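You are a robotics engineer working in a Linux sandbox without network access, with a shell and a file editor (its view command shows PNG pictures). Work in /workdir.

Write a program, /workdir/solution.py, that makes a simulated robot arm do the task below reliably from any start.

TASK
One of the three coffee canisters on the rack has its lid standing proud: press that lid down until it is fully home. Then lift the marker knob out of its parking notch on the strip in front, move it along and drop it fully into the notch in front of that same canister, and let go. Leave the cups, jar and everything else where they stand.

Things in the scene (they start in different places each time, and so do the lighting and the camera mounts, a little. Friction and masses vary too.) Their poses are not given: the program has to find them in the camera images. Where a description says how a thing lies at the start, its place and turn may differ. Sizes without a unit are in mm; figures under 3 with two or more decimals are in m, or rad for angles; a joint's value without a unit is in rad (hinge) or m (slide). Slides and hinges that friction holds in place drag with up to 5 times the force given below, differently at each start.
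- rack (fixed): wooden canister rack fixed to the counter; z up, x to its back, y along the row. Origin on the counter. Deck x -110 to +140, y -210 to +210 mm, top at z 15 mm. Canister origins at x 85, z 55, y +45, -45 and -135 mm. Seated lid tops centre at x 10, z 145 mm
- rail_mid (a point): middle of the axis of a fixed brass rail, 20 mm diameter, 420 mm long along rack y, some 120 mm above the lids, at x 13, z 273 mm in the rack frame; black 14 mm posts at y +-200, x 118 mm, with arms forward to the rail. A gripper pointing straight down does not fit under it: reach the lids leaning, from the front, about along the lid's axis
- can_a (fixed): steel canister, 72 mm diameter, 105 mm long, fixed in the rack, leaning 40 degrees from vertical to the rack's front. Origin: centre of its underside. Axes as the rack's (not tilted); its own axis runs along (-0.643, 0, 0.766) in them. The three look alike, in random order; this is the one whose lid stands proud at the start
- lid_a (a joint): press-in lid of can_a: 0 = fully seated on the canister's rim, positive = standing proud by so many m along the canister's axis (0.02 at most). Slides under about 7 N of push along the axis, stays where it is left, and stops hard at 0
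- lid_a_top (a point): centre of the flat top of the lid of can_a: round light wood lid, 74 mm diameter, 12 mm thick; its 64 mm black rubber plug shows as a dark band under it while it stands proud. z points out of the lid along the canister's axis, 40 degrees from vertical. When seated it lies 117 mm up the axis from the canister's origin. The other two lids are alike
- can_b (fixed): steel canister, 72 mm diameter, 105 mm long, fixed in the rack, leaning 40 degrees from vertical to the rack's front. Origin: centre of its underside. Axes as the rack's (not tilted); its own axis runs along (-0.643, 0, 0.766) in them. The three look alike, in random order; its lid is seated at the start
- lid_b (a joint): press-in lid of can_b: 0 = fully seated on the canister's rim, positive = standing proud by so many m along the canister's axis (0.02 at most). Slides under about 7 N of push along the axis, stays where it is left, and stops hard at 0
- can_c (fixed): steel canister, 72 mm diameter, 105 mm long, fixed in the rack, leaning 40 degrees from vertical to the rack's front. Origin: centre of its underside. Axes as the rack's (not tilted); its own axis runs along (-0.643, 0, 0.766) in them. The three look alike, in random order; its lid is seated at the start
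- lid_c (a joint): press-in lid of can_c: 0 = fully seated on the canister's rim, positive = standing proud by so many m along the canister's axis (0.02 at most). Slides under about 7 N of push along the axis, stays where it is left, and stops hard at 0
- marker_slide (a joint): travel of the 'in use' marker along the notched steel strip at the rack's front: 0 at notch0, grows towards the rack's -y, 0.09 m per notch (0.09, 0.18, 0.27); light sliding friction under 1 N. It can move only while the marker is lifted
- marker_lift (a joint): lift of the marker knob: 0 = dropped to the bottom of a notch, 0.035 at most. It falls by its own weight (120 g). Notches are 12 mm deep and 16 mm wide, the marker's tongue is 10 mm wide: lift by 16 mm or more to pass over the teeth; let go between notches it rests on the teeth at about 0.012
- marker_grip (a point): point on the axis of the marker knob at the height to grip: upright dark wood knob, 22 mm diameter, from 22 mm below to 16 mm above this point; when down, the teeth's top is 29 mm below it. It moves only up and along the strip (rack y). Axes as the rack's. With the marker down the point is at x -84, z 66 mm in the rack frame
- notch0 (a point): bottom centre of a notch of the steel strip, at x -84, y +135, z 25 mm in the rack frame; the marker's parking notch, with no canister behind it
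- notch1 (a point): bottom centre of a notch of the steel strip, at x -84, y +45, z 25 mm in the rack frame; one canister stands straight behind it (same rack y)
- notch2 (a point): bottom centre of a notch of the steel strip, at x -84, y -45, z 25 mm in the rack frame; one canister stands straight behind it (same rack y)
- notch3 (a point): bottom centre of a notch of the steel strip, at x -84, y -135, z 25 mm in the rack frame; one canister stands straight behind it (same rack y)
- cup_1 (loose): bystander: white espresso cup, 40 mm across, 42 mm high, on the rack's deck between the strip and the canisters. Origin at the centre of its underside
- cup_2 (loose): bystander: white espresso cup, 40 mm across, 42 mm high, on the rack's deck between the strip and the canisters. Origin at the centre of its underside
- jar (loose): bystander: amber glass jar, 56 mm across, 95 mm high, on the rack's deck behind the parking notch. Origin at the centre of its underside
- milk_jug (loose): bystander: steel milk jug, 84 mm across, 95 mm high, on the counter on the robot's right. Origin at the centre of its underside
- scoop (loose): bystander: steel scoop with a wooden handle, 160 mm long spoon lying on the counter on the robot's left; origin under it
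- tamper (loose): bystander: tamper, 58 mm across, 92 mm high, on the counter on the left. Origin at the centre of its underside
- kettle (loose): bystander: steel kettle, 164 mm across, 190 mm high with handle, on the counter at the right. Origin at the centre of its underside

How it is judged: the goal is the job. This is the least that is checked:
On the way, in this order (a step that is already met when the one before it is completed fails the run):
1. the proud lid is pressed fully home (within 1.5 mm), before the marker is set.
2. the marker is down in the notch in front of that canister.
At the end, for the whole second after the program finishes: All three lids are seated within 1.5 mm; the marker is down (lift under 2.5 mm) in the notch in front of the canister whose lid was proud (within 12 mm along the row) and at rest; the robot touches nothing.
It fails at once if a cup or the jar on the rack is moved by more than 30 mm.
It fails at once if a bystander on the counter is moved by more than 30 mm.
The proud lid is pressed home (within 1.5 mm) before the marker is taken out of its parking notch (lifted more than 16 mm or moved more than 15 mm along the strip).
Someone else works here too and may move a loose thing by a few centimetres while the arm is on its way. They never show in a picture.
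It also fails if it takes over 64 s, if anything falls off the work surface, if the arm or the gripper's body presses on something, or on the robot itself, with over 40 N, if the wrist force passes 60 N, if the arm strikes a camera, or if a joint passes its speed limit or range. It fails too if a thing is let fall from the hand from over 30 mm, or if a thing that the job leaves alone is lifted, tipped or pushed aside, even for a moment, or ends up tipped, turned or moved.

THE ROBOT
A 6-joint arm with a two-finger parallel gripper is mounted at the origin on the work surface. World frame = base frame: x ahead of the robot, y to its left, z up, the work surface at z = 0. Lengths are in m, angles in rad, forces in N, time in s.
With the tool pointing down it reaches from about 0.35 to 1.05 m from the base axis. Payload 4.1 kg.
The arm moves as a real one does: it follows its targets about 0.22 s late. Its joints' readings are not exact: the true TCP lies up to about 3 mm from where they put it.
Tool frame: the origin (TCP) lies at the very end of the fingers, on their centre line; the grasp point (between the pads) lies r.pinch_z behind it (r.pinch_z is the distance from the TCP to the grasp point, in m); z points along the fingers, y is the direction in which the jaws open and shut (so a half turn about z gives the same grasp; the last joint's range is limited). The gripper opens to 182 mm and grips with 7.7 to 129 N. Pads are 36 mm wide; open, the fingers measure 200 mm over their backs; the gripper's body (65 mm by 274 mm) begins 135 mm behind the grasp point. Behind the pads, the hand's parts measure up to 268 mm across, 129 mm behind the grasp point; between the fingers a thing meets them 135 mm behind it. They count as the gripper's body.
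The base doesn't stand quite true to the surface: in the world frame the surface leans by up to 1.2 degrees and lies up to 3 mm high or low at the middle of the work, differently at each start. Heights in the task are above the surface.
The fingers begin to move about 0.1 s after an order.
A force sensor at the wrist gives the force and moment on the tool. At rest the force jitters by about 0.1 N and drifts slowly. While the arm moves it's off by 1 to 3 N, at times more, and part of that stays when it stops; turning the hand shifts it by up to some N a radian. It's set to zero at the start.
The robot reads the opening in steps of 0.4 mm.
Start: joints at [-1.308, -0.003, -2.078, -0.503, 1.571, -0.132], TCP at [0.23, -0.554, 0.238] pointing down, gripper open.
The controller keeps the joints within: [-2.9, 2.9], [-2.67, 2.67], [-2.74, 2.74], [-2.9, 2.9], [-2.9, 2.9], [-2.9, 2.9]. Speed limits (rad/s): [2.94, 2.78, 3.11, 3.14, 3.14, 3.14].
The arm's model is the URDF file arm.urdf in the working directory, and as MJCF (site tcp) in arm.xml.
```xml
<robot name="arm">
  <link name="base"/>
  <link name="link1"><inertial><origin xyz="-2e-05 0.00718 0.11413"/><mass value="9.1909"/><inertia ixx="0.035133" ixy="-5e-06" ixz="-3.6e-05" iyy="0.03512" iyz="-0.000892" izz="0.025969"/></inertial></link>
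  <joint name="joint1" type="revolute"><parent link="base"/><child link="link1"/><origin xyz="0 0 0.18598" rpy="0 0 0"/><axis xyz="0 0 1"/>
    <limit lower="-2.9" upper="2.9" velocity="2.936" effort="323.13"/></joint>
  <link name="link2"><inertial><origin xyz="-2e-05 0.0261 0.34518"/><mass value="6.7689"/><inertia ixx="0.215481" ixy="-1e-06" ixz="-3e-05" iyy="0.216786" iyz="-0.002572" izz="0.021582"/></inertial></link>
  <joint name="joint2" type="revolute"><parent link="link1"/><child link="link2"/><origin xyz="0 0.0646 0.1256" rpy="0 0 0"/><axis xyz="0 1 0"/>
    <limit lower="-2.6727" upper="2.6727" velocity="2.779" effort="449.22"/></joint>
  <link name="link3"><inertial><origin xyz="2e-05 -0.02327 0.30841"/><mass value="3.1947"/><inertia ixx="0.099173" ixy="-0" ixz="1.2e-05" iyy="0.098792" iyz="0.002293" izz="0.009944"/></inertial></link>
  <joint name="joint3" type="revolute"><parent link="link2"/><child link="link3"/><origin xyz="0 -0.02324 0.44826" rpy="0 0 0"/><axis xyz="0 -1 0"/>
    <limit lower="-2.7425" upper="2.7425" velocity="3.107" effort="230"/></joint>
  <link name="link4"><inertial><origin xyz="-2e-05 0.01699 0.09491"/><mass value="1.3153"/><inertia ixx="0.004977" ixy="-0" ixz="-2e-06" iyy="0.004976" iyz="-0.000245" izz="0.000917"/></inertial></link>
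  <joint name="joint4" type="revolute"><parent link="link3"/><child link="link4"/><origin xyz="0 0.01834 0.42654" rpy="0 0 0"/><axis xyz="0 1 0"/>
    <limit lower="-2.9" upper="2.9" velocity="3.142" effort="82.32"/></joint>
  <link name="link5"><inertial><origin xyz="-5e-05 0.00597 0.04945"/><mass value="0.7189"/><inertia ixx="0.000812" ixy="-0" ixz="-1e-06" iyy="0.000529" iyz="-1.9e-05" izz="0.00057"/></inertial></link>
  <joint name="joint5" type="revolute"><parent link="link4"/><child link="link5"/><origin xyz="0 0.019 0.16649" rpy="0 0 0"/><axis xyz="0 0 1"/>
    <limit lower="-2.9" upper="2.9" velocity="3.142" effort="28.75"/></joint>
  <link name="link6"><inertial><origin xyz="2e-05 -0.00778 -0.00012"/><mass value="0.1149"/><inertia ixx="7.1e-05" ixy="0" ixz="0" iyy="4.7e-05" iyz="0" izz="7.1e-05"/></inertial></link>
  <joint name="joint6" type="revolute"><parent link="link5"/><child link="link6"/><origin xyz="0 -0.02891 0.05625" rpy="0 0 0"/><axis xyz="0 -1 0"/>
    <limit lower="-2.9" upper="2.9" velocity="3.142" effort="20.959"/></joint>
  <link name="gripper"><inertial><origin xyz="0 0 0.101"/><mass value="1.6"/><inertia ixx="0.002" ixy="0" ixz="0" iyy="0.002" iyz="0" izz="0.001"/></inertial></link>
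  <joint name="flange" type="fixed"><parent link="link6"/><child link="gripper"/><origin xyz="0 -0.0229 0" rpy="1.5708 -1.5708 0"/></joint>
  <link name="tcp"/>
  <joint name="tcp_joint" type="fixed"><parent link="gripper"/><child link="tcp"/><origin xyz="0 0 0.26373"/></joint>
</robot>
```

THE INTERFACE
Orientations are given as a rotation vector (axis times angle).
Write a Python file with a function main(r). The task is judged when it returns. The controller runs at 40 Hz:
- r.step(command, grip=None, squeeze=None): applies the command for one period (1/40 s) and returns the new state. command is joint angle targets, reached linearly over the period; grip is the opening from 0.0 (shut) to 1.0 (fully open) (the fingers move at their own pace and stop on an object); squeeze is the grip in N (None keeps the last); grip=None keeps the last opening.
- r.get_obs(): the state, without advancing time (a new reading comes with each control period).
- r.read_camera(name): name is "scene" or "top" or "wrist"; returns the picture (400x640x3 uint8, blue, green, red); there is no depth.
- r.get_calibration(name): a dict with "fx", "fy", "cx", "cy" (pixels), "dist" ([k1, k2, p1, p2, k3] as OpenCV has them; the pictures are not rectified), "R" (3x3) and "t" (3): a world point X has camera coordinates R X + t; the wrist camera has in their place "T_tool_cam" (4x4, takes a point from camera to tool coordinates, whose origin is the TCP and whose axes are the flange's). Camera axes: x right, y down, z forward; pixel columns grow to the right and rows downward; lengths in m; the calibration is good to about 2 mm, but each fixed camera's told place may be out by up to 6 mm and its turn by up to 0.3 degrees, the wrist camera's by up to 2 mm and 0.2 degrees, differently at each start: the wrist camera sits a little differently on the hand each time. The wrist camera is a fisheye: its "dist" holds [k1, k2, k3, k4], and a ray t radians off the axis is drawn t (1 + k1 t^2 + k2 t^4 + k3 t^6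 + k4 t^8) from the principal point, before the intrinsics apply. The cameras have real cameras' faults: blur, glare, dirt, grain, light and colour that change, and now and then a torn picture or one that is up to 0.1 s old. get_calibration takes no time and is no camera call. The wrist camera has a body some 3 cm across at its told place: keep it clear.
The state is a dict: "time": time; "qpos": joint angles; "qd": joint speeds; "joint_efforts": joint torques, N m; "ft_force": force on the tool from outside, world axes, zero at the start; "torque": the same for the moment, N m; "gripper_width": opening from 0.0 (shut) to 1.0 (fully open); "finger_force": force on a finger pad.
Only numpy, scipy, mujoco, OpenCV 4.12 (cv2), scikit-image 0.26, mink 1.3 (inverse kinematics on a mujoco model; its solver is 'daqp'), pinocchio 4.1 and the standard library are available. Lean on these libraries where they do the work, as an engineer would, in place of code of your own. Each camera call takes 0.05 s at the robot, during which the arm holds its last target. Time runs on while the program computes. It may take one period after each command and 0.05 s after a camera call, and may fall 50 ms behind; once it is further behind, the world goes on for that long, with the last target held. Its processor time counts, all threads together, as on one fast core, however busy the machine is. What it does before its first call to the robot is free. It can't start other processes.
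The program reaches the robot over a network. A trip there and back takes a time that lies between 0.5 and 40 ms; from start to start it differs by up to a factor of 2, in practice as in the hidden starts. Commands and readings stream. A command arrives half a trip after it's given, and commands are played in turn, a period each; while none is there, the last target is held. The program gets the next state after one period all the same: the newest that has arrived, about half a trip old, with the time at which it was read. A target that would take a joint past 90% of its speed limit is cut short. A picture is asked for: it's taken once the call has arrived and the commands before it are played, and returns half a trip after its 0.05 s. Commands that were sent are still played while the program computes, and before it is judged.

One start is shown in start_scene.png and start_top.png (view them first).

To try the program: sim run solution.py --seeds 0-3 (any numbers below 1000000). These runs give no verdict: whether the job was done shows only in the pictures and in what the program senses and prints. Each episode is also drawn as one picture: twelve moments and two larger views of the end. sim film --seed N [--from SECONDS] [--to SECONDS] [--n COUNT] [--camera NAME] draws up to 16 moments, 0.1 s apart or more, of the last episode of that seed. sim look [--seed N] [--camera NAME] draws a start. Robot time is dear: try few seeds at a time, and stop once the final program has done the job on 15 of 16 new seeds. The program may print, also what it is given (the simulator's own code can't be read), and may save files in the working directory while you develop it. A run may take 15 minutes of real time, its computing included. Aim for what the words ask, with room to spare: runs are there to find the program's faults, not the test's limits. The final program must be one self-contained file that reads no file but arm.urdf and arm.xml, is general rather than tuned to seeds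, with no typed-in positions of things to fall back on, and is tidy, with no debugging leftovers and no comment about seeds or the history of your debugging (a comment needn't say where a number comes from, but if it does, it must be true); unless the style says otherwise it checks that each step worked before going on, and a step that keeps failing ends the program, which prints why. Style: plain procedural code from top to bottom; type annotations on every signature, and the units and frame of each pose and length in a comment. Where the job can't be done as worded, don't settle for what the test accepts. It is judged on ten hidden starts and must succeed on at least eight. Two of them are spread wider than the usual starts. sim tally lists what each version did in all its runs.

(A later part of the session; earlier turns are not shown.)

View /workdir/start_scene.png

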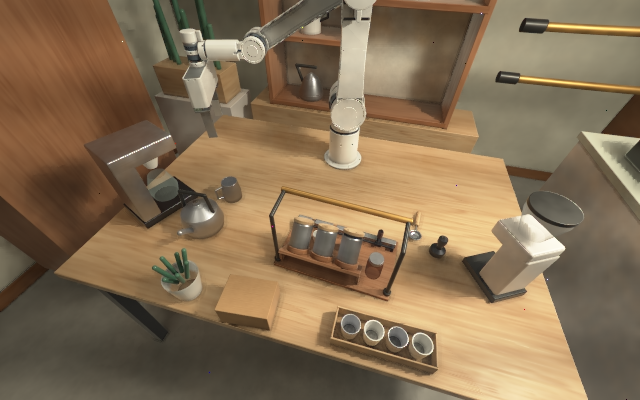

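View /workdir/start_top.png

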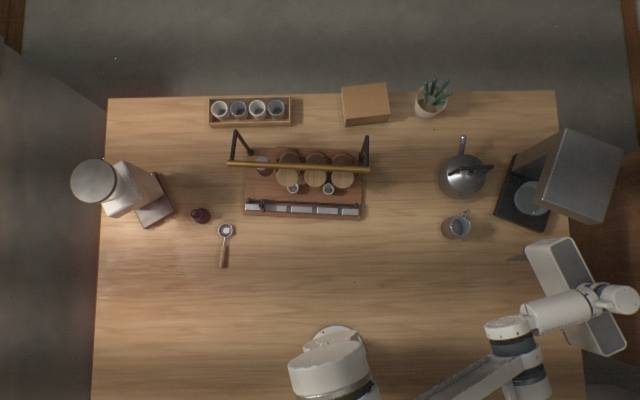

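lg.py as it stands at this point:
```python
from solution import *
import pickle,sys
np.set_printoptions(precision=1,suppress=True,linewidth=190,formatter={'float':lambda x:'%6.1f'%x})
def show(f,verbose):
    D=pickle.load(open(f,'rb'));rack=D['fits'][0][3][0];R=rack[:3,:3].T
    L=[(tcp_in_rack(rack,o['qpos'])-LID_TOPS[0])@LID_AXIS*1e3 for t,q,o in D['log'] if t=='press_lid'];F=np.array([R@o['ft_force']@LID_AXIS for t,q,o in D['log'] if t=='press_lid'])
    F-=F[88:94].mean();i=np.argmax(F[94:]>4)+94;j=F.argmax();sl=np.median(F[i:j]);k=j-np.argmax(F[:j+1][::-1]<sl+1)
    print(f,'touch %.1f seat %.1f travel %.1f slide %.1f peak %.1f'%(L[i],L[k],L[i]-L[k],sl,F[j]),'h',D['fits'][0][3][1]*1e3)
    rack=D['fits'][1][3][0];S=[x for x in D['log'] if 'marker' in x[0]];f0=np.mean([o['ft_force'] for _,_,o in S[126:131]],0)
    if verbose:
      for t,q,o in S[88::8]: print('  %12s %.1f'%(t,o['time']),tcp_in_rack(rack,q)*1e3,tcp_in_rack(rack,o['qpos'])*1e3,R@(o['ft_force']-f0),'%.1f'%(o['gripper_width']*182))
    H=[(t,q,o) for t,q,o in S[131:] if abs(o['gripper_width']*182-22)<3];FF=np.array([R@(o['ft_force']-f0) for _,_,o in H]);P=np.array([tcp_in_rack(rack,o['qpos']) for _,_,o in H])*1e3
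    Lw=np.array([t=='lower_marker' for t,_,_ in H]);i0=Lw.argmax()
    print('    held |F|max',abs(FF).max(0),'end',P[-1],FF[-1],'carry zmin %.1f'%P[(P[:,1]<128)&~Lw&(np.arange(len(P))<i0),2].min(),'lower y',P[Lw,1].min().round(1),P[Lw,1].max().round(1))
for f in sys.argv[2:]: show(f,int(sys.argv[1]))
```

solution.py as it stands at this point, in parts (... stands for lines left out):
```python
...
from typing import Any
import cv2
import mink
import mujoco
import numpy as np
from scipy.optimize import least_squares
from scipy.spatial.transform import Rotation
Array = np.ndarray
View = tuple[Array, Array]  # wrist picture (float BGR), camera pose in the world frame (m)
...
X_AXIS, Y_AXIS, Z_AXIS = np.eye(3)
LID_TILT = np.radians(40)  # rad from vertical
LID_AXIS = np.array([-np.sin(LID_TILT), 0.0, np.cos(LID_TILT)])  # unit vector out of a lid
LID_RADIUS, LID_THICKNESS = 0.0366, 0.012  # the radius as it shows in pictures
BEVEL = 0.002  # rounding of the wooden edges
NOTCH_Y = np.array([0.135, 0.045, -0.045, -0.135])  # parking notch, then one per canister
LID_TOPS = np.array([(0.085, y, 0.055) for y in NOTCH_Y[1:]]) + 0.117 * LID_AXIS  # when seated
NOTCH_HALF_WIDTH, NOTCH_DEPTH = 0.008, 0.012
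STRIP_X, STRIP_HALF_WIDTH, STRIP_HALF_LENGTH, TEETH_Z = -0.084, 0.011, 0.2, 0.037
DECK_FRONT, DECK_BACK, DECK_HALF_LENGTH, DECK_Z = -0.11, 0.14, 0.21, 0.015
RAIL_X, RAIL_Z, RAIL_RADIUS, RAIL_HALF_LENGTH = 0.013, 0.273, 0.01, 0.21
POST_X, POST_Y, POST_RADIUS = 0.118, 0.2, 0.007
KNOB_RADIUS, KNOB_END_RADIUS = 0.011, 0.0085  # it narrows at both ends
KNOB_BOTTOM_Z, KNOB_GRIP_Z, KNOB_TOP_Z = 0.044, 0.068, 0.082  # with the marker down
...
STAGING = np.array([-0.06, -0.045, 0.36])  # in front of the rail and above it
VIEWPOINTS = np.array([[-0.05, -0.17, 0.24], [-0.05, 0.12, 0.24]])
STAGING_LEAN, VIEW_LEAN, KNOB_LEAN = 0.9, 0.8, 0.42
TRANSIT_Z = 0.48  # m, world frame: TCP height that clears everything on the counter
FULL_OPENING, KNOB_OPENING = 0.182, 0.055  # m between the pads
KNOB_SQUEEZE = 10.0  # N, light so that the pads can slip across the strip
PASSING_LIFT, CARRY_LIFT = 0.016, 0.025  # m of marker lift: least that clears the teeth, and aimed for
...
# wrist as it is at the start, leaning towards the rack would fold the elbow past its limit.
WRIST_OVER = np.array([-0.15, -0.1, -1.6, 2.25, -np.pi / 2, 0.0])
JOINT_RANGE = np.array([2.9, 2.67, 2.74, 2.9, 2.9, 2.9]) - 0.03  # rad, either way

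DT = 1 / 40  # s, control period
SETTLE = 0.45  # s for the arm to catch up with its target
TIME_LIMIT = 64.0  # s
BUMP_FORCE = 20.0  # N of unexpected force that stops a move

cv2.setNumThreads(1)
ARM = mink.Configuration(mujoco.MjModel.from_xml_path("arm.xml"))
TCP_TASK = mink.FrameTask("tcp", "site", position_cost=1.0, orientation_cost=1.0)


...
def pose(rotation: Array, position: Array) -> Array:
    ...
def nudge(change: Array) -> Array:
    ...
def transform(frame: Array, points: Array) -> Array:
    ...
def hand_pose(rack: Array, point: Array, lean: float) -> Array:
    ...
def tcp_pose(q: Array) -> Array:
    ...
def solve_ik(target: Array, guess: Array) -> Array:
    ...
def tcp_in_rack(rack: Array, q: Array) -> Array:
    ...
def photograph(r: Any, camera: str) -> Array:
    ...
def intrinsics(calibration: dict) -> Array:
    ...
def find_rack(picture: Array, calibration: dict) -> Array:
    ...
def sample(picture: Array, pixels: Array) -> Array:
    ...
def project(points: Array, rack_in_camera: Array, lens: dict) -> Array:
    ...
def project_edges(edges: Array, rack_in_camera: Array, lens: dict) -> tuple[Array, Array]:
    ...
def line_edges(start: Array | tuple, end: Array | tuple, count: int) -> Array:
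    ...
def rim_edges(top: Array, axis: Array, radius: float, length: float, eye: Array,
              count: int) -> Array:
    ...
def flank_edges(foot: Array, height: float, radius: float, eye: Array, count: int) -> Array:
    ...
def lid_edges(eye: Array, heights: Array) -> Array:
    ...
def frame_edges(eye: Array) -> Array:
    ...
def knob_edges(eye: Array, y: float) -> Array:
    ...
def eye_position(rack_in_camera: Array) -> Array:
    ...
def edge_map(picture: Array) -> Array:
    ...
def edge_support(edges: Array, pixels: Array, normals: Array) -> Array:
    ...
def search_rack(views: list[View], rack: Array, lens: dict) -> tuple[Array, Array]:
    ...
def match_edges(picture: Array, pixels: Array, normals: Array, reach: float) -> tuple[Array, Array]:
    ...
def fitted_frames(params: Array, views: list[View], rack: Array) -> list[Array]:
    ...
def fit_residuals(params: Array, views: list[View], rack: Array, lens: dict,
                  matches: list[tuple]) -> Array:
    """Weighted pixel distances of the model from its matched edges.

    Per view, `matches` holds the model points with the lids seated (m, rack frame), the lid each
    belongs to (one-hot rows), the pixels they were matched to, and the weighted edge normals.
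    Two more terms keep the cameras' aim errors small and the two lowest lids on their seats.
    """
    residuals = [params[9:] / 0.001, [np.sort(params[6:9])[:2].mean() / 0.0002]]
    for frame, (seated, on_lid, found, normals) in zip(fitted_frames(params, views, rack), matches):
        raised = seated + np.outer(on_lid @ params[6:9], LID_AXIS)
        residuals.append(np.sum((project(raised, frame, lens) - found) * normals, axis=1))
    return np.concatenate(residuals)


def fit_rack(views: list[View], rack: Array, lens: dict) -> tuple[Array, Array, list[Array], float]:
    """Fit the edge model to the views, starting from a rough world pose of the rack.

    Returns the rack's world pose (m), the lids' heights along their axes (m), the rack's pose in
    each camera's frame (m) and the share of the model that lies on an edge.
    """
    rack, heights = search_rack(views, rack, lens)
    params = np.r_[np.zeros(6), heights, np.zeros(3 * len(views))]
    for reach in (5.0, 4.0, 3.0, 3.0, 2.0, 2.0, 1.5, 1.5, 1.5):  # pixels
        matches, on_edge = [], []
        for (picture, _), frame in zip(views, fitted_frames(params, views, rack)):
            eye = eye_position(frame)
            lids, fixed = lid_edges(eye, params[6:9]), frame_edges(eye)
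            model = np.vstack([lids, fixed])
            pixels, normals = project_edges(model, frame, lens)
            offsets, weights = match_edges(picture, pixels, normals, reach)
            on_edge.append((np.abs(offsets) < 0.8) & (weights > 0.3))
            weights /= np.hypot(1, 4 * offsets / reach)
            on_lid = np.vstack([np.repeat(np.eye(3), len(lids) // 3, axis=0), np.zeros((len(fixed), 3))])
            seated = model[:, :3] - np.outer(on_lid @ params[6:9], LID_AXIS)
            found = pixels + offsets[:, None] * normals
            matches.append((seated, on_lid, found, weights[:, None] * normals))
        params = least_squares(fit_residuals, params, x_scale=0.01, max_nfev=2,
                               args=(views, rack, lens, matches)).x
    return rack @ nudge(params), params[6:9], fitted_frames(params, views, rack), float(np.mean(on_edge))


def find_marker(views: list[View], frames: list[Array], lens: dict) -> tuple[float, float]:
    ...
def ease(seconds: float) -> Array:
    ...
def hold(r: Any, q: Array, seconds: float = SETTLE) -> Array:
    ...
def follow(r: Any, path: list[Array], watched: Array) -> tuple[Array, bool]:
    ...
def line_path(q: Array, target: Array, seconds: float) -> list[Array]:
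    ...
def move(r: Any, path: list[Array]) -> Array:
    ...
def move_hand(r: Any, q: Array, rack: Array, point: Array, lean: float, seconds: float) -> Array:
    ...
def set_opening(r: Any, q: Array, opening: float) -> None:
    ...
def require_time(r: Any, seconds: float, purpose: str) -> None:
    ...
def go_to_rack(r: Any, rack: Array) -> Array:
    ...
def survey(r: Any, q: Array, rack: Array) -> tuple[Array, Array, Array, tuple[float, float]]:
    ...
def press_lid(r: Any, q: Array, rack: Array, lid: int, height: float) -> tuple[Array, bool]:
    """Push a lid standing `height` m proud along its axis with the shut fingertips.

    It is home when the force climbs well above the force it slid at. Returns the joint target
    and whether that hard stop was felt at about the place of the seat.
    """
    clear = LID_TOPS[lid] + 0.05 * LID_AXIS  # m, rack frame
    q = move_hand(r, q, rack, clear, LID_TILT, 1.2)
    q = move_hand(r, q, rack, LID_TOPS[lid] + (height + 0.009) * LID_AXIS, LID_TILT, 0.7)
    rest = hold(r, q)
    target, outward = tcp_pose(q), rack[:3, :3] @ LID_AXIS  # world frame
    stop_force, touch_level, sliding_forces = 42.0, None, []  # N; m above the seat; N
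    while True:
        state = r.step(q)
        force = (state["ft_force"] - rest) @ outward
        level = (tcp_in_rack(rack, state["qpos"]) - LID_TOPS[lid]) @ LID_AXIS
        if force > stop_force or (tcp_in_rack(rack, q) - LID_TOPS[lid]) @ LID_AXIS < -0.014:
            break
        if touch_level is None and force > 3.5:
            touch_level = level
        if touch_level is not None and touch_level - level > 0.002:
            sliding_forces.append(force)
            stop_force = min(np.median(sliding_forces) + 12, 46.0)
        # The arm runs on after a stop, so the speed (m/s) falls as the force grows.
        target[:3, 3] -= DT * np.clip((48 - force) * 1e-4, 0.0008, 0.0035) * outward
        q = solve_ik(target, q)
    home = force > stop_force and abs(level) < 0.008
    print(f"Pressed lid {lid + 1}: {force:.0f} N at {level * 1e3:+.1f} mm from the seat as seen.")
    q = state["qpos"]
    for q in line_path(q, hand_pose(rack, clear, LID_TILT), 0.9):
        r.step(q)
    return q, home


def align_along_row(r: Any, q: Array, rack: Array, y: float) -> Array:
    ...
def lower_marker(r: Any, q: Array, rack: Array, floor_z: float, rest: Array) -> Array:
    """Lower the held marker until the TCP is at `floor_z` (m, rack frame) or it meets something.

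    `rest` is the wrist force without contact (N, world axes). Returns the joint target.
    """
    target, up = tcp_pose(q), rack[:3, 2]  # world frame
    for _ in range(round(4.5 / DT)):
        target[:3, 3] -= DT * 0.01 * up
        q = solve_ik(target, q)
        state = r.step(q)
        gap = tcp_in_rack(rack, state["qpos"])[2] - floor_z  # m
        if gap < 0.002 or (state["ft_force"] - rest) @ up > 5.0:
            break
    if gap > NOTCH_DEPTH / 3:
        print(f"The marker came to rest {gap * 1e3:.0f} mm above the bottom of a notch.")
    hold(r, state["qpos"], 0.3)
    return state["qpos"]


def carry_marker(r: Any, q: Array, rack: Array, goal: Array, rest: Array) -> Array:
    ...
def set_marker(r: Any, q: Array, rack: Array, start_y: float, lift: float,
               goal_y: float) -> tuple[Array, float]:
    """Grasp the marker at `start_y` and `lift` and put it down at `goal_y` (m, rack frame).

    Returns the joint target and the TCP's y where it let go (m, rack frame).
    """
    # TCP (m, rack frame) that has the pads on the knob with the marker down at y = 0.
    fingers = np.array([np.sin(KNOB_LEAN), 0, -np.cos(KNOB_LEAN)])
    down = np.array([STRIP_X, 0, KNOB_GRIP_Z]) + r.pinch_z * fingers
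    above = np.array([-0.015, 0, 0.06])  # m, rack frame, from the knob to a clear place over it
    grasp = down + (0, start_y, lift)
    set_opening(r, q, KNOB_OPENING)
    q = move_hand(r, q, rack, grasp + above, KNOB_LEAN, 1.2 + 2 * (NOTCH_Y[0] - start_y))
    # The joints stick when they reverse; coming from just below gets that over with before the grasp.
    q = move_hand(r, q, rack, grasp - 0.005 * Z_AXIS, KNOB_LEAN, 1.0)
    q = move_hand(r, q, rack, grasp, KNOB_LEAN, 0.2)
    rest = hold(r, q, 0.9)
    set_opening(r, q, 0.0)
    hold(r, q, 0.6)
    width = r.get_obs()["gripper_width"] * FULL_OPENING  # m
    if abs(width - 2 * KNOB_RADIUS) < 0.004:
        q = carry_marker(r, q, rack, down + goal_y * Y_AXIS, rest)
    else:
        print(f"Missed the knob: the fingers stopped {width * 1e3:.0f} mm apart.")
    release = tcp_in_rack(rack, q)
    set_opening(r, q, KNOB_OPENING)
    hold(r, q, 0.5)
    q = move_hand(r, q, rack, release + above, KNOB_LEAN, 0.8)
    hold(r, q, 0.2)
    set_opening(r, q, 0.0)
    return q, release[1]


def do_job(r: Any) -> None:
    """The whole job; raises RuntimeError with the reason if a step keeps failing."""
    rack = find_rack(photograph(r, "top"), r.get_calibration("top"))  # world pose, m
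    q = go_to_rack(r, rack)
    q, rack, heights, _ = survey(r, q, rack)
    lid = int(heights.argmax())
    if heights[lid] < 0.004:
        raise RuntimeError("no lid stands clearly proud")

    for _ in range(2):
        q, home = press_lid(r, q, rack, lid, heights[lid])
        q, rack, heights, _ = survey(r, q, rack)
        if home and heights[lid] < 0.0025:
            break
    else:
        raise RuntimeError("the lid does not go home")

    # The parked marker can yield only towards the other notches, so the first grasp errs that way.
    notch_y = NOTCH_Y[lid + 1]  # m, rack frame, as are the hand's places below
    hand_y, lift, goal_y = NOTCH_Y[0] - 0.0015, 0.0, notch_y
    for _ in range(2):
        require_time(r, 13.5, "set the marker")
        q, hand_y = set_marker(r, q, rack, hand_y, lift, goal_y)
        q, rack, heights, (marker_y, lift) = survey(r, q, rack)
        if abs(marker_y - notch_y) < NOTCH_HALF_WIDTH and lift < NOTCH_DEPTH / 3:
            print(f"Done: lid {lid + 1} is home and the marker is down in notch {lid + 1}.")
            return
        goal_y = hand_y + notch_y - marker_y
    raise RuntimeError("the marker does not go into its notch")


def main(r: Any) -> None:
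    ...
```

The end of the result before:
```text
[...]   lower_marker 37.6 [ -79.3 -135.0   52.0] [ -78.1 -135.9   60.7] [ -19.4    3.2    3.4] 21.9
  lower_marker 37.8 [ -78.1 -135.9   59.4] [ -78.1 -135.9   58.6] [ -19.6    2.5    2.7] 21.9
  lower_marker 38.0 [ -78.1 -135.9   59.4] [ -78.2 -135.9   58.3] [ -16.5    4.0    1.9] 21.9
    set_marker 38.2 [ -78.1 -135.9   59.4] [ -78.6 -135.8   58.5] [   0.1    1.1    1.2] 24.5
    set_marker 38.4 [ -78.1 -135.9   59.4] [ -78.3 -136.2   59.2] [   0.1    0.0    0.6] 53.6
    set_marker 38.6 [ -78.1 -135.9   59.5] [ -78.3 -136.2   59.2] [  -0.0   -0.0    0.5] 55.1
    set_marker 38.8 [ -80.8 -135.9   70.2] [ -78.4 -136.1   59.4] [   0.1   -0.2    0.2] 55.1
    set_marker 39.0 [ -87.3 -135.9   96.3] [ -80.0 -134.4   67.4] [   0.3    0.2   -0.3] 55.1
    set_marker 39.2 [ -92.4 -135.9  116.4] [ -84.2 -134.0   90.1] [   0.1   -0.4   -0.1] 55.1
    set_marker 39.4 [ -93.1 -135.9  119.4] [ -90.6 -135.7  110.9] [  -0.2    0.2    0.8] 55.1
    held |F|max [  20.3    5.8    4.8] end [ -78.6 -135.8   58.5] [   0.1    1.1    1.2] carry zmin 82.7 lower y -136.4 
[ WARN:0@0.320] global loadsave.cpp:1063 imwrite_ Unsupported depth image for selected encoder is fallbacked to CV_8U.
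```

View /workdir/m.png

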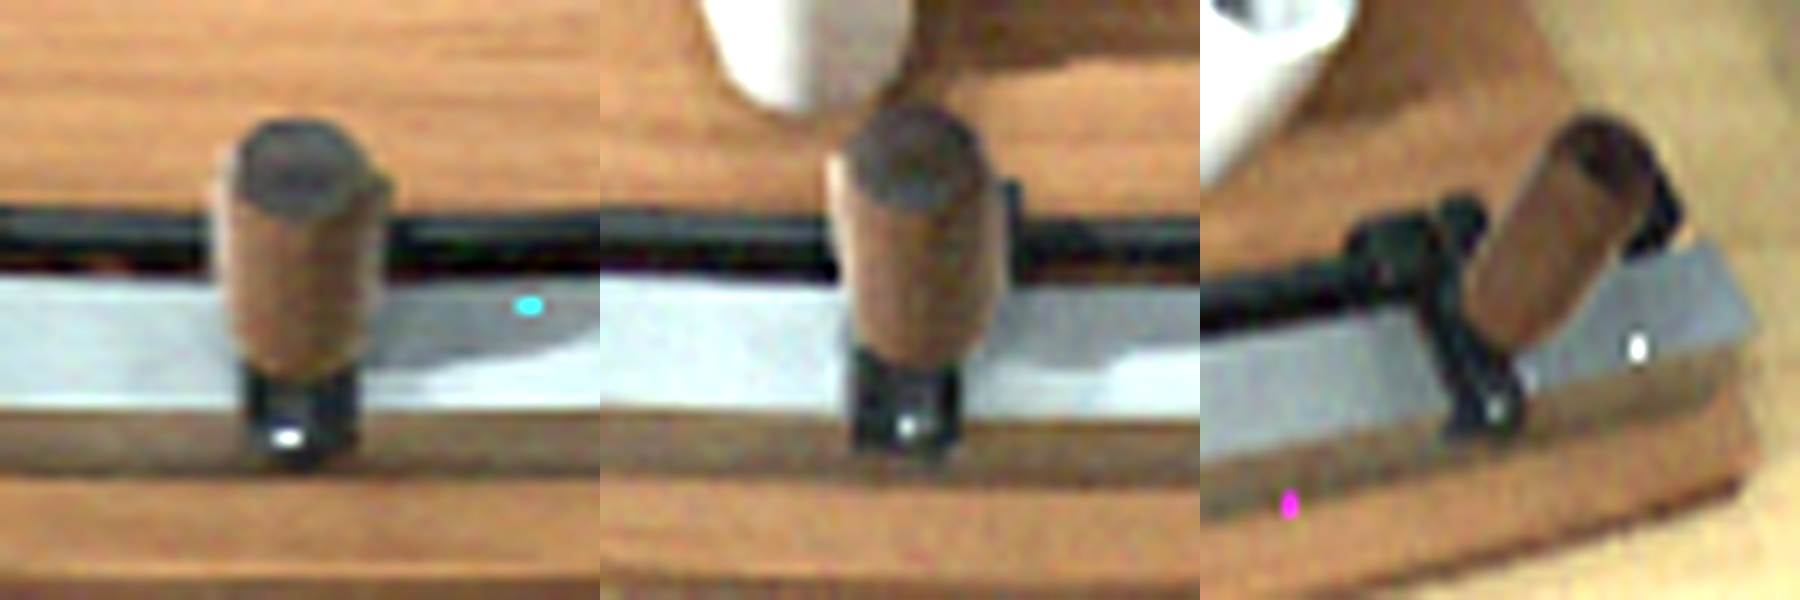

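```bash
cd /workdir; python3 - <<'E'
s=open('solution.py').read()
def rep(a,b):
    global s
    assert s.count(a)==1,a
    s=s.replace(a,b)
rep("                  matches: list[tuple]) -> Array:","                  matches: list[tuple], lowest: Array) -> Array:")
rep("and the two lowest lids on their seats.","and the two `lowest` lids on their seats.")
rep("np.sort(params[6:9])[:2].mean()","params[6:9][lowest].mean()")
rep("max_nfev=2,\n                               args=(views, rack, lens, matches)).x","max_nfev=3,\n                               args=(views, rack, lens, matches, np.argsort(params[6:9])[:2])).x")
rep('''    """Lower the held marker until the TCP is at `floor_z` (m, rack frame) or it meets something.

    `rest` is the wrist force without contact (N, world axes). Returns the joint target.
''','''    """Push the held marker down until it stops, firmly enough to overcome rubbing on a notch wall.

    `floor_z` is the TCP height (m, rack frame) at which it should reach the bottom of a notch, and
    `rest` the wrist force without contact (N, world axes). Returns the joint target.
''')
rep("range(round(4.5 / DT))","range(round(5.0 / DT))")
rep('if gap < 0.002 or (state["ft_force"] - rest) @ up > 5.0:','if (state["ft_force"] - rest) @ up > SEATING_FORCE or gap < -0.005:')
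rep('''    if gap > NOTCH_DEPTH / 3:
        print(f"The marker came to rest {gap * 1e3:.0f} mm above the bottom of a notch.")
''','''    print(f"Lowered the marker to {gap * 1e3:+.1f} mm from the bottom of a notch.")
''')
rep("BUMP_FORCE = 20.0","SEATING_FORCE = 10.0  # N with which the marker is pushed down\nBUMP_FORCE = 20.0")
rep('''    hold(r, q, 0.6)
    width =''','''    side_force = (hold(r, q, 0.6) - rest) @ rack[:3, 1]  # N along the row
    if abs(side_force) > 3.5:  # the grasp presses the tongue on a notch wall: the hand is off that way
        goal_y += np.sign(side_force) * 0.0015
    width =''')
rep("and lift < NOTCH_DEPTH / 3:","and lift < 0.0015:")
rep("require_time(r, 13.5,","require_time(r, 14.0,")
rep("(height + 0.009) * LID_AXIS","(height + 0.007) * LID_AXIS")
open('solution.py','w').write(s)
E
cat > t13.py <<'E'
import solution as S
from solution import *
import pickle,glob,multiprocessing as mp
np.set_printoptions(precision=1,suppress=True,linewidth=190)
S.max=lambda a,b:a
def ev(f):
    o=[]
    for v,rk,l,x in pickle.load(open(f,'rb'))['fits']:
        v=[(a.astype('f4'),b) for a,b in v];r,h,fr,g=fit_rack(v,rk,l);o.append('%s %.2f %s'%(h*1e3,g,np.array(find_marker(v,fr,l))*1e3))
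    return f,o
if __name__=='__main__':
  for f,o in mp.Pool(4).imap(ev,sorted(glob.glob('old/r_*')+glob.glob('d/r_*'))):print(f[-16:],*o,sep=' | ')
E
OMP_NUM_THREADS=1 python3 t13.py; mv d/r_* old/; cat solution.py wrap.py > dev.py; sim run dev.py --seeds 1012,1008 | grep -v drawn; python3 lg.py 0 d/r_*;  python3 lg.py 1 d/r_532* | tail -22 | cut -c1-120
```

```text
d/r_504_-21.pkl | [ 0.  11.8  0. ] 0.79 [134.  -3.] | [-0.1  1.1  0.1] 0.81 [134.  -3.] | [ 0.7 -0.1  0.2] 0.79 [-47.  -1.]
d/r_532_-49.pkl | [-0.6  0.6 12.9] 0.84 [135.  -1.] | [ 1.   0.8 -0.7] 0.84 [134.  -3.] | [ 1.   0.9 -0.9] 0.85 [-138.    3.]
d/r_504_-105.pkl | [-0.2  0.3 10.4] 0.84 [136.  -3.] | [ 0.8  0.4 -0.3] 0.81 [134.  -3.] | [ 0.6  0.6 -0.5] 0.83 [-136.   -1.]
ld/r_512_138.pkl | [10.8  0.1  0. ] 0.91 [135.  -3.] | [-0.3  0.3  1. ] 0.88 [136.  -3.] | [-0.2  0.2  1.1] 0.87 [44. -2.]
old/r_540_54.pkl | [ 0.5 14.9 -0.5] 0.83 [135.  -3.] | [-0.3  0.6  0.3] 0.84 [136.  -2.] | [-0.   0.2  0.1] 0.85 [-45.  -2.]
old/r_576_78.pkl | [ 8.  -0.3  0.4] 0.77 [135.  -3.] | [-0.2  0.   0. ] 0.77 [133.  -3.] | [-0.4 -0.   0.1] 0.77 [40.  8.] | [-0.9  0.8  0.9] 0.77 [44. -3.]
ld/r_584_134.pkl | [-0.2  8.   0.3] 0.76 [134.  -3.] | [-0.1  0.8  0.2] 0.78 [134.  -2.] | [-0.1  0.6  0.2] 0.78 [-18.  11.] | [-0.3  0.7  0.3] 0.79 [-49.  -3.]
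ld/r_592_-37.pkl | [ 8.8  0.2 -0.1] 0.87 [135.   0.] | [ 0.3  0.1 -0. ] 0.87 [135.  -1.] | [ 0.3  0.1 -0. ] 0.86 [44. -2.]
ld/r_592_142.pkl | [ 0.  11.8  0.1] 0.84 [134.  -1.] | [0.  0.9 0. ] 0.83 [134.   0.] | [ 0.1  0.7 -0. ] 0.83 [-44.  -1.]
d/r_596_-109.pkl | [ 0.4 -0.4  9.7] 0.87 [135.  -3.] | [1. 0. 0.] 0.88 [134.  -2.] | [ 0.8 -0.   0. ] 0.90 [-134.   -2.]
seed 1012: ran (45.65 s, 1.86 s of it while the program computed)
  peaks (forces smoothed over 0.04 s; joint_speed as a share of its limit): {'wrist_N': 32.53, 'joint_speed': 0.66}
  printed:
       fit [525.8 -46.3   2.3] [-0.6  0.6 12.9] 0.84 10.3
    Seen (mm): lids [-0.6  0.6 12.9] proud, marker at y 135 and 0 up.
    Pressed lid 3: 26 N at -0.6 mm from the seat as seen.
       fit [525.9 -46.5   2.4] [ 1.   0.8 -0.8] 0.85 24.7
    Seen (mm): lids [ 1.   0.8 -0.8] proud, marker at y 135 and 0 up.
    Lowered the marker to -3.5 mm from the bottom of a notch.
       fit [525.8 -46.5   2.3] [ 1.1  1.  -0.9] 0.84 44.1
    Seen (mm): lids [ 1.1  1.  -0.9] proud, marker at y -137 and 0 up.
    Done: lid 3 is home and the marker is down in notch 3.
    d/r_532_-49.pkl
seed 1008: ran (44.68 s, 2.03 s of it while the program computed)
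  peaks (forces smoothed over 0.04 s; joint_speed as a share of its limit): {'wrist_N': 27.02, 'joint_speed': 0.66}
  printed:
       fit [525.7 114.5   2.2] [-1.2  9.7  1.2] 0.82 10.3
    Seen (mm): lids [-1.2  9.7  1.2] proud, marker at y 134 and 0 up.
    Pressed lid 2: 21 N at -0.0 mm from the seat as seen.
       fit [526.  114.8   2.8] [ 0.1 -0.1  0.2] 0.8 23.4
    Seen (mm): lids [ 0.1 -0.1  0.2] proud, marker at y 134 and 0 up.
    Lowered the marker to -1.3 mm from the bottom of a notch.
       fit [525.4 114.3   2.7] [ 0.1 -0.1  0.2] 0.78 43.1
    Seen (mm): lids [ 0.1 -0.1  0.2] proud, marker at y -48 and 0 up.
    Done: lid 2 is home and the marker is down in notch 2.
    d/r_532_114.pkl
2 run
d/r_532_-49.pkl touch 12.5 seat -0.4 travel 13.0 slide 11.6 peak 32.9 h [  -0.6    0.6   12.9]
    held |F|max [  20.2    6.4   17.1] end [ -77.8 -134.6   53.9] [  -0.6    0.4    0.6] carry zmin 82.8 lower y -134.8 -133.3
d/r_532_114.pkl touch 8.4 seat 0.1 travel 8.3 slide 8.4 peak 27.3 h [  -1.2    9.7    1.2]
    held |F|max [  20.8    4.0   17.0] end [ -77.5  -46.4   55.8] [   0.9    0.2   -0.5] carry zmin 84.6 lower y -46.5 -46.0
  lower_marker 34.6 [ -79.3  -45.0   71.2] [ -77.4  -46.3   78.7] [ -13.8    0.9   -1.6] 21.5
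  lower_marker 34.8 [ -79.3  -45.0   69.2] [ -77.4  -46.3   76.7] [ -14.0    1.6   -1.1] 21.5
  lower_marker 35.0 [ -79.3  -45.0   67.2] [ -77.5  -46.3   74.7] [ -13.8    1.5   -1.4] 21.5
  lower_marker 35.2 [ -79.3  -45.0   65.2] [ -77.5  -46.3   72.6] [ -14.7    1.5   -1.3] 21.5
  lower_marker 35.4 [ -79.3  -45.0   63.2] [ -77.5  -46.3   70.6] [ -14.7    1.5   -1.5] 21.5
  lower_marker 35.6 [ -79.3  -45.0   61.2] [ -77.6  -46.3   68.6] [ -15.1    1.8   -1.2] 21.5
  lower_marker 35.8 [ -79.3  -45.0   59.2] [ -77.6  -46.4   66.6] [ -15.0    1.5   -1.1] 21.5
  lower_marker 36.0 [ -79.3  -45.0   57.2] [ -77.6  -46.4   64.6] [ -15.3    1.9   -1.3] 21.5
  lower_marker 36.2 [ -79.3  -45.0   55.2] [ -77.7  -46.4   62.6] [ -15.6    1.6   -1.4] 21.5
  lower_marker 36.4 [ -79.3  -45.0   53.2] [ -77.7  -46.4   60.5] [ -15.2    1.7   -1.4] 21.5
  lower_marker 36.6 [ -79.3  -45.0   51.2] [ -77.7  -46.4   58.5] [ -15.6    1.3   -1.8] 21.5
  lower_marker 36.8 [ -79.3  -45.0   49.2] [ -77.7  -46.4   56.5] [ -15.7    1.6   -1.1] 21.5
  lower_marker 37.0 [ -77.7  -46.4   56.2] [ -77.4  -46.5   55.8] [ -13.0    1.5   16.4] 21.5
    set_marker 37.2 [ -77.7  -46.4   56.2] [ -77.6  -46.4   55.8] [  -9.5    0.2   13.2] 21.5
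    set_marker 37.4 [ -77.7  -46.4   56.2] [ -77.5  -46.4   55.8] [   0.2    0.4    0.0] 42.7
    set_marker 37.6 [ -77.7  -46.4   56.2] [ -77.5  -46.4   55.8] [  -0.0    0.3   -0.1] 54.8
    set_marker 37.8 [ -78.2  -46.4   58.0] [ -77.5  -46.4   55.8] [   0.1    0.1    0.2] 55.1
    set_marker 38.0 [ -82.7  -46.4   75.9] [ -78.1  -46.2   58.1] [   0.5    0.9   -0.8] 55.1
    set_marker 38.2 [ -89.4  -46.4  102.6] [ -81.8  -46.4   73.7] [   0.3   -0.1   -0.3] 55.1
    set_marker 38.4 [ -92.6  -46.4  115.7] [ -88.0  -46.4   97.8] [   0.2    0.6    0.7] 55.1
    set_marker 38.6 [ -92.7  -46.4  116.2] [ -91.8  -46.4  112.3] [  -0.5   -0.1    0.6] 55.1
    held |F|max [  20.8    4.0   17.0] end [ -77.5  -46.4   55.8] [   0.9    0.2   -0.5] carry zmin 84.6 lower y -46.5 -
```

```bash
cd /workdir; sed -i 's/or gap < -0.005:/or gap < -0.007:/' solution.py; sim run solution.py --seeds 2000-2007 > run3.txt;  grep -v drawn run3.txt | grep -v printed | sed 's/peaks (.*): //'
```

```text
seed 2000: ran (43.67 s, 1.73 s of it while the program computed)
  {'wrist_N': 29.61, 'joint_speed': 0.66}
    Seen (mm): lids [-0.3 12.3  0.4] proud, marker at y 135 and 0 up.
    Pressed lid 2: 24 N at -0.0 mm from the seat as seen.
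    Seen (mm): lids [ 0.2 -0.2  1. ] proud, marker at y 135 and 1 up.
    Lowered the marker to -0.8 mm from the bottom of a notch.
    Seen (mm): lids [ 0.5 -0.3  0.4] proud, marker at y -47 and 0 up.
    Done: lid 2 is home and the marker is down in notch 2.
seed 2001: ran (44.28 s, 1.75 s of it while the program computed)
  {'wrist_N': 27.31, 'joint_speed': 0.66}
    Seen (mm): lids [ 0.  0. 14.] proud, marker at y 136 and 0 up.
    Pressed lid 3: 24 N at -0.2 mm from the seat as seen.
    Seen (mm): lids [ 0.8  0.2 -0.2] proud, marker at y 135 and 0 up.
    Lowered the marker to -2.2 mm from the bottom of a notch.
    Seen (mm): lids [ 0.8  0.2 -0.2] proud, marker at y -137 and 0 up.
    Done: lid 3 is home and the marker is down in notch 3.
seed 2002: ran (42.53 s, 1.72 s of it while the program computed)
  {'wrist_N': 28.83, 'joint_speed': 0.66}
    Seen (mm): lids [ 9.6 -0.4  0.4] proud, marker at y 136 and 0 up.
    Pressed lid 1: 24 N at +0.8 mm from the seat as seen.
    Seen (mm): lids [-0.2  0.2  1. ] proud, marker at y 136 and 0 up.
    Lowered the marker to -0.7 mm from the bottom of a notch.
    Seen (mm): lids [ 0.1 -0.   0.5] proud, marker at y 45 and 0 up.
    Done: lid 1 is home and the marker is down in notch 1.
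seed 2003: ran (44.67 s, 1.77 s of it while the program computed)
  {'wrist_N': 29.95, 'joint_speed': 0.66}
    Seen (mm): lids [-0.9  0.9 12.8] proud, marker at y 134 and 0 up.
    Pressed lid 3: 24 N at +2.1 mm from the seat as seen.
    Seen (mm): lids [-0.6  1.3  0.6] proud, marker at y 134 and 0 up.
    Lowered the marker to -2.5 mm from the bottom of a notch.
    Seen (mm): lids [-0.9  1.2  0.9] proud, marker at y -138 and 0 up.
    Done: lid 3 is home and the marker is down in notch 3.
seed 2004: ran (42.96 s, 1.79 s of it while the program computed)
  {'wrist_N': 31.69, 'joint_speed': 0.66}
    Seen (mm): lids [-0.2  0.3 10. ] proud, marker at y 135 and 0 up.
    Pressed lid 3: 23 N at +1.8 mm from the seat as seen.
    Seen (mm): lids [ 0.1  0.5 -0.1] proud, marker at y 135 and 0 up.
    Lowered the marker to -2.1 mm from the bottom of a notch.
    Seen (mm): lids [ 0.5  0.3 -0.3] proud, marker at y -137 and 0 up.
    Done: lid 3 is home and the marker is down in notch 3.
seed 2005: ran (43.36 s, 1.83 s of it while the program computed)
  {'wrist_N': 27.71, 'joint_speed': 0.66}
    Seen (mm): lids [-0.2  0.2 10.9] proud, marker at y 133 and 0 up.
    Pressed lid 3: 24 N at +0.9 mm from the seat as seen.
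    Seen (mm): lids [ 0.2 -0.1  0.7] proud, marker at y 133 and 0 up.
    Lowered the marker to -1.7 mm from the bottom of a notch.
    Seen (mm): lids [0.  0.  0.4] proud, marker at y -136 and 0 up.
    Done: lid 3 is home and the marker is down in notch 3.
seed 2006: ran (42.53 s, 1.74 s of it while the program computed)
  {'wrist_N': 30.72, 'joint_speed': 0.66}
    Seen (mm): lids [11.3 -0.2  0.2] proud, marker at y 135 and 0 up.
    Pressed lid 1: 25 N at +0.9 mm from the seat as seen.
    Seen (mm): lids [ 0.9 -0.1  0.1] proud, marker at y 134 and 0 up.
    Lowered the marker to -1.1 mm from the bottom of a notch.
    Seen (mm): lids [ 0.6 -0.1  0.2] proud, marker at y 42 and 0 up.
    Done: lid 1 is home and the marker is down in notch 1.
seed 2007: ran (41.84 s, 1.73 s of it while the program computed)
  {'wrist_N': 30.65, 'joint_speed': 0.66}
    Seen (mm): lids [9.5 0.  0. ] proud, marker at y 135 and 0 up.
    Pressed lid 1: 24 N at +1.4 mm from the seat as seen.
    Seen (mm): lids [-0.6  1.   0.6] proud, marker at y 134 and 0 up.
    Lowered the marker to -0.7 mm from the bottom of a notch.
    Seen (mm): lids [-0.6  0.9  0.6] proud, marker at y 48 and 0 up.
    Done: lid 1 is home and the marker is down in notch 1.
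8 run
```

```bash
cd /workdir; sim run solution.py --seeds 2008-2015 > run4.txt;  grep -v drawn run4.txt | grep -v printed | sed 's/peaks (.*): //'; sim tally solution.py | tail -3; python3 - <<'E'
import cv2,numpy as np
fs=[l.split()[-1] for f in('run3.txt','run4.txt') for l in open(f) if 'drawn' in l]
t=[]
for f in fs:
    im=cv2.resize(cv2.imread(f)[800:935,140:380][::-1,::-1],None,fx=2,fy=2,interpolation=cv2.INTER_CUBIC);cv2.putText(im,f[-8:-4],(5,20),0,.7,(0,255,0),2);t.append(im)
cv2.imwrite('m.png',np.vstack([np.hstack(t[i:i+4]) for i in range(0,16,4)]))
E
```

View /workdir/m.png

```text
seed 2008: ran (44.28 s, 1.91 s of it while the program computed)
  {'wrist_N': 29.88, 'joint_speed': 0.66}
    Seen (mm): lids [-0.1 12.6  0.2] proud, marker at y 133 and 0 up.
    Pressed lid 2: 25 N at +0.2 mm from the seat as seen.
    Seen (mm): lids [-0.5  0.6  0.6] proud, marker at y 133 and 0 up.
    Lowered the marker to -0.7 mm from the bottom of a notch.
    Seen (mm): lids [-0.3  0.6  0.3] proud, marker at y -43 and 0 up.
    Done: lid 2 is home and the marker is down in notch 2.
seed 2009: ran (42.64 s, 1.81 s of it while the program computed)
  {'wrist_N': 29.77, 'joint_speed': 0.66}
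    Seen (mm): lids [ 0.3 -0.3  8.5] proud, marker at y 135 and 0 up.
    Pressed lid 3: 25 N at +0.2 mm from the seat as seen.
    Seen (mm): lids [ 1.6  0.4 -0.3] proud, marker at y 134 and 0 up.
    Lowered the marker to -2.0 mm from the bottom of a notch.
    Seen (mm): lids [ 1.5  0.3 -0.3] proud, marker at y -135 and 0 up.
    Done: lid 3 is home and the marker is down in notch 3.
seed 2010: ran (47.03 s, 1.85 s of it while the program computed)
  {'wrist_N': 31.41, 'joint_speed': 0.66}
    Seen (mm): lids [-0.2  0.3 14.7] proud, marker at y 134 and 0 up.
    Pressed lid 3: 24 N at +0.6 mm from the seat as seen.
    Seen (mm): lids [ 0.3  0.2 -0.1] proud, marker at y 133 and 0 up.
    Lowered the marker to -2.6 mm from the bottom of a notch.
    Seen (mm): lids [ 0.3  0.1 -0.1] proud, marker at y -135 and 0 up.
    Done: lid 3 is home and the marker is down in notch 3.
seed 2011: ran (43.45 s, 1.85 s of it while the program computed)
  {'wrist_N': 30.11, 'joint_speed': 0.66}
    Seen (mm): lids [ 0.3 -0.3 11.6] proud, marker at y 135 and 0 up.
    Pressed lid 3: 25 N at +0.9 mm from the seat as seen.
    Seen (mm): lids [ 0.9  0.2 -0.1] proud, marker at y 135 and 0 up.
    Lowered the marker to -1.4 mm from the bottom of a notch.
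    Seen (mm): lids [1. 0. 0.] proud, marker at y -135 and 0 up.
    Done: lid 3 is home and the marker is down in notch 3.
seed 2012: ran (43.44 s, 1.78 s of it while the program computed)
  {'wrist_N': 32.06, 'joint_speed': 0.66}
    Seen (mm): lids [-0.   0.1  9.4] proud, marker at y 134 and 0 up.
    Pressed lid 3: 24 N at -0.9 mm from the seat as seen.
    Seen (mm): lids [ 0.6  0.1 -0.1] proud, marker at y 136 and 0 up.
    Lowered the marker to -2.0 mm from the bottom of a notch.
    Seen (mm): lids [ 0.8  0.3 -0.2] proud, marker at y -136 and 0 up.
    Done: lid 3 is home and the marker is down in notch 3.
seed 2013: ran (44.63 s, 1.73 s of it while the program computed)
  {'wrist_N': 29.3, 'joint_speed': 0.66}
    Seen (mm): lids [-0.1  0.2 12.4] proud, marker at y 134 and 0 up.
    Pressed lid 3: 24 N at +1.4 mm from the seat as seen.
    Seen (mm): lids [ 1.1  0.1 -0. ] proud, marker at y 134 and 0 up.
    Lowered the marker to -2.3 mm from the bottom of a notch.
    Seen (mm): lids [ 0.9  0.1 -0. ] proud, marker at y -135 and 0 up.
    Done: lid 3 is home and the marker is down in notch 3.
seed 2014: ran (43.4 s, 1.76 s of it while the program computed)
  {'wrist_N': 31.22, 'joint_speed': 0.66}
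    Seen (mm): lids [-0.9  0.9 12.3] proud, marker at y 134 and 0 up.
    Pressed lid 3: 24 N at +2.9 mm from the seat as seen.
    Seen (mm): lids [-0.1  2.1  0.1] proud, marker at y 133 and 0 up.
    Lowered the marker to -2.1 mm from the bottom of a notch.
    Seen (mm): lids [-0.6  1.7  0.7] proud, marker at y -137 and 0 up.
    Done: lid 3 is home and the marker is down in notch 3.
seed 2015: ran (42.8 s, 1.76 s of it while the program computed)
  {'wrist_N': 30.17, 'joint_speed': 0.66}
    Seen (mm): lids [ 0.2 11.3 -0.1] proud, marker at y 136 and 0 up.
    Pressed lid 2: 23 N at +1.2 mm from the seat as seen.
    Seen (mm): lids [-0.   1.2  0.1] proud, marker at y 135 and 0 up.
    Lowered the marker to -1.3 mm from the bottom of a notch.
    Seen (mm): lids [ 0.2  2.  -0.1] proud, marker at y -48 and 0 up.
    Done: lid 2 is home and the marker is down in notch 2.
8 run
version 10, dev.py: 2 runs, on seeds 1012-1013; peak wrist force 32 N, highest fall 0 mm, largest shift of a thing to be left alone 0 mm
version 11, dev.py: 2 runs, on seeds 1008,1012; peak wrist force 32 N, highest fall 0 mm, largest shift of a thing to be left alone 0 mm
version 12, solution.py as it stands: 16 runs, on seeds 2000-2015; peak wrist force 32 N, highest fall 0 mm, largest shift of a thing to be left alone 0 mm
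```

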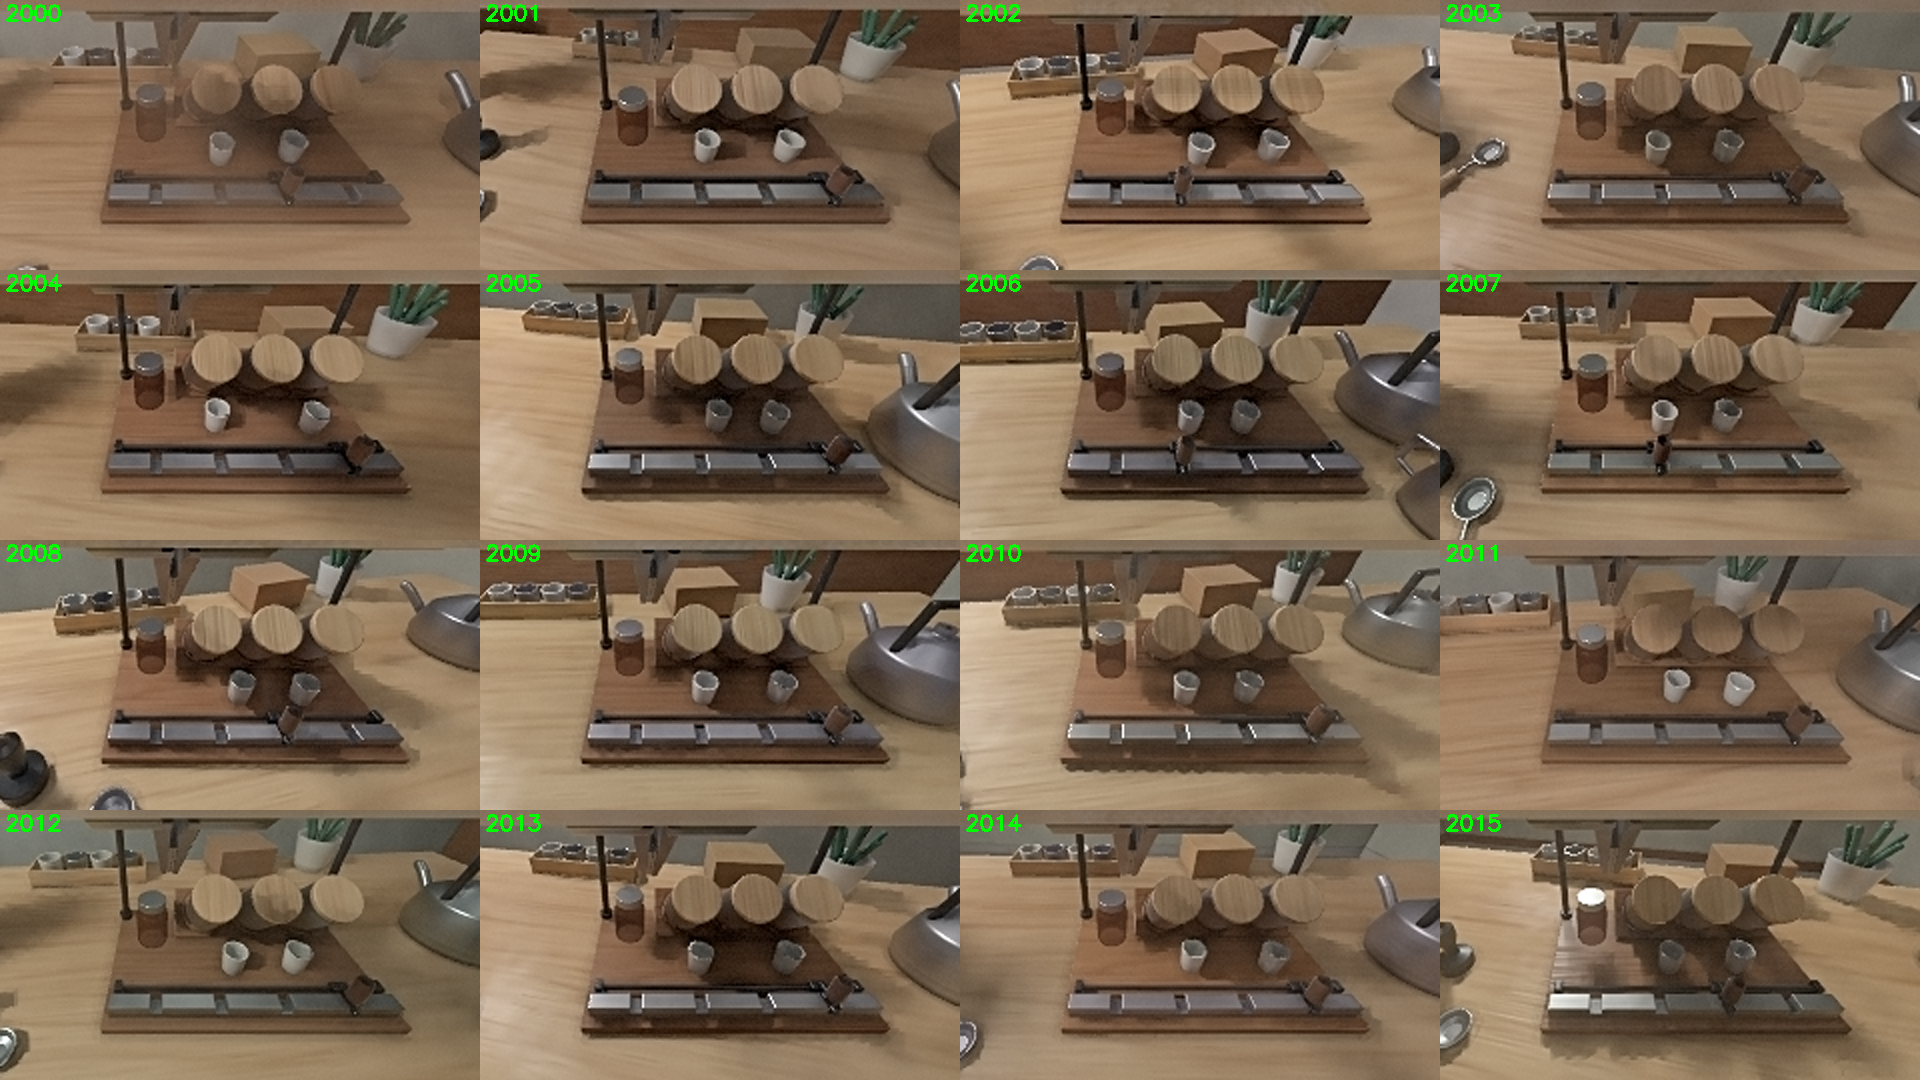

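```bash
cd /workdir; mkdir -p /tmp/devfiles; for f in *.py *.txt m.png d old __pycache__; do [ "$f" != solution.py ] && mv "$f" /tmp/devfiles/; done; ls; sim tally solution.py | tail -1
```

```text
arm.urdf
arm.xml
pics
solution.py
start_scene.png
start_top.png
version 12, solution.py as it stands: 16 runs, on seeds 2000-2015; peak wrist force 32 N, highest fall 0 mm, largest shift of a thing to be left alone 0 mm
mv: cannot stat '__pycache__': No such file or directory
```

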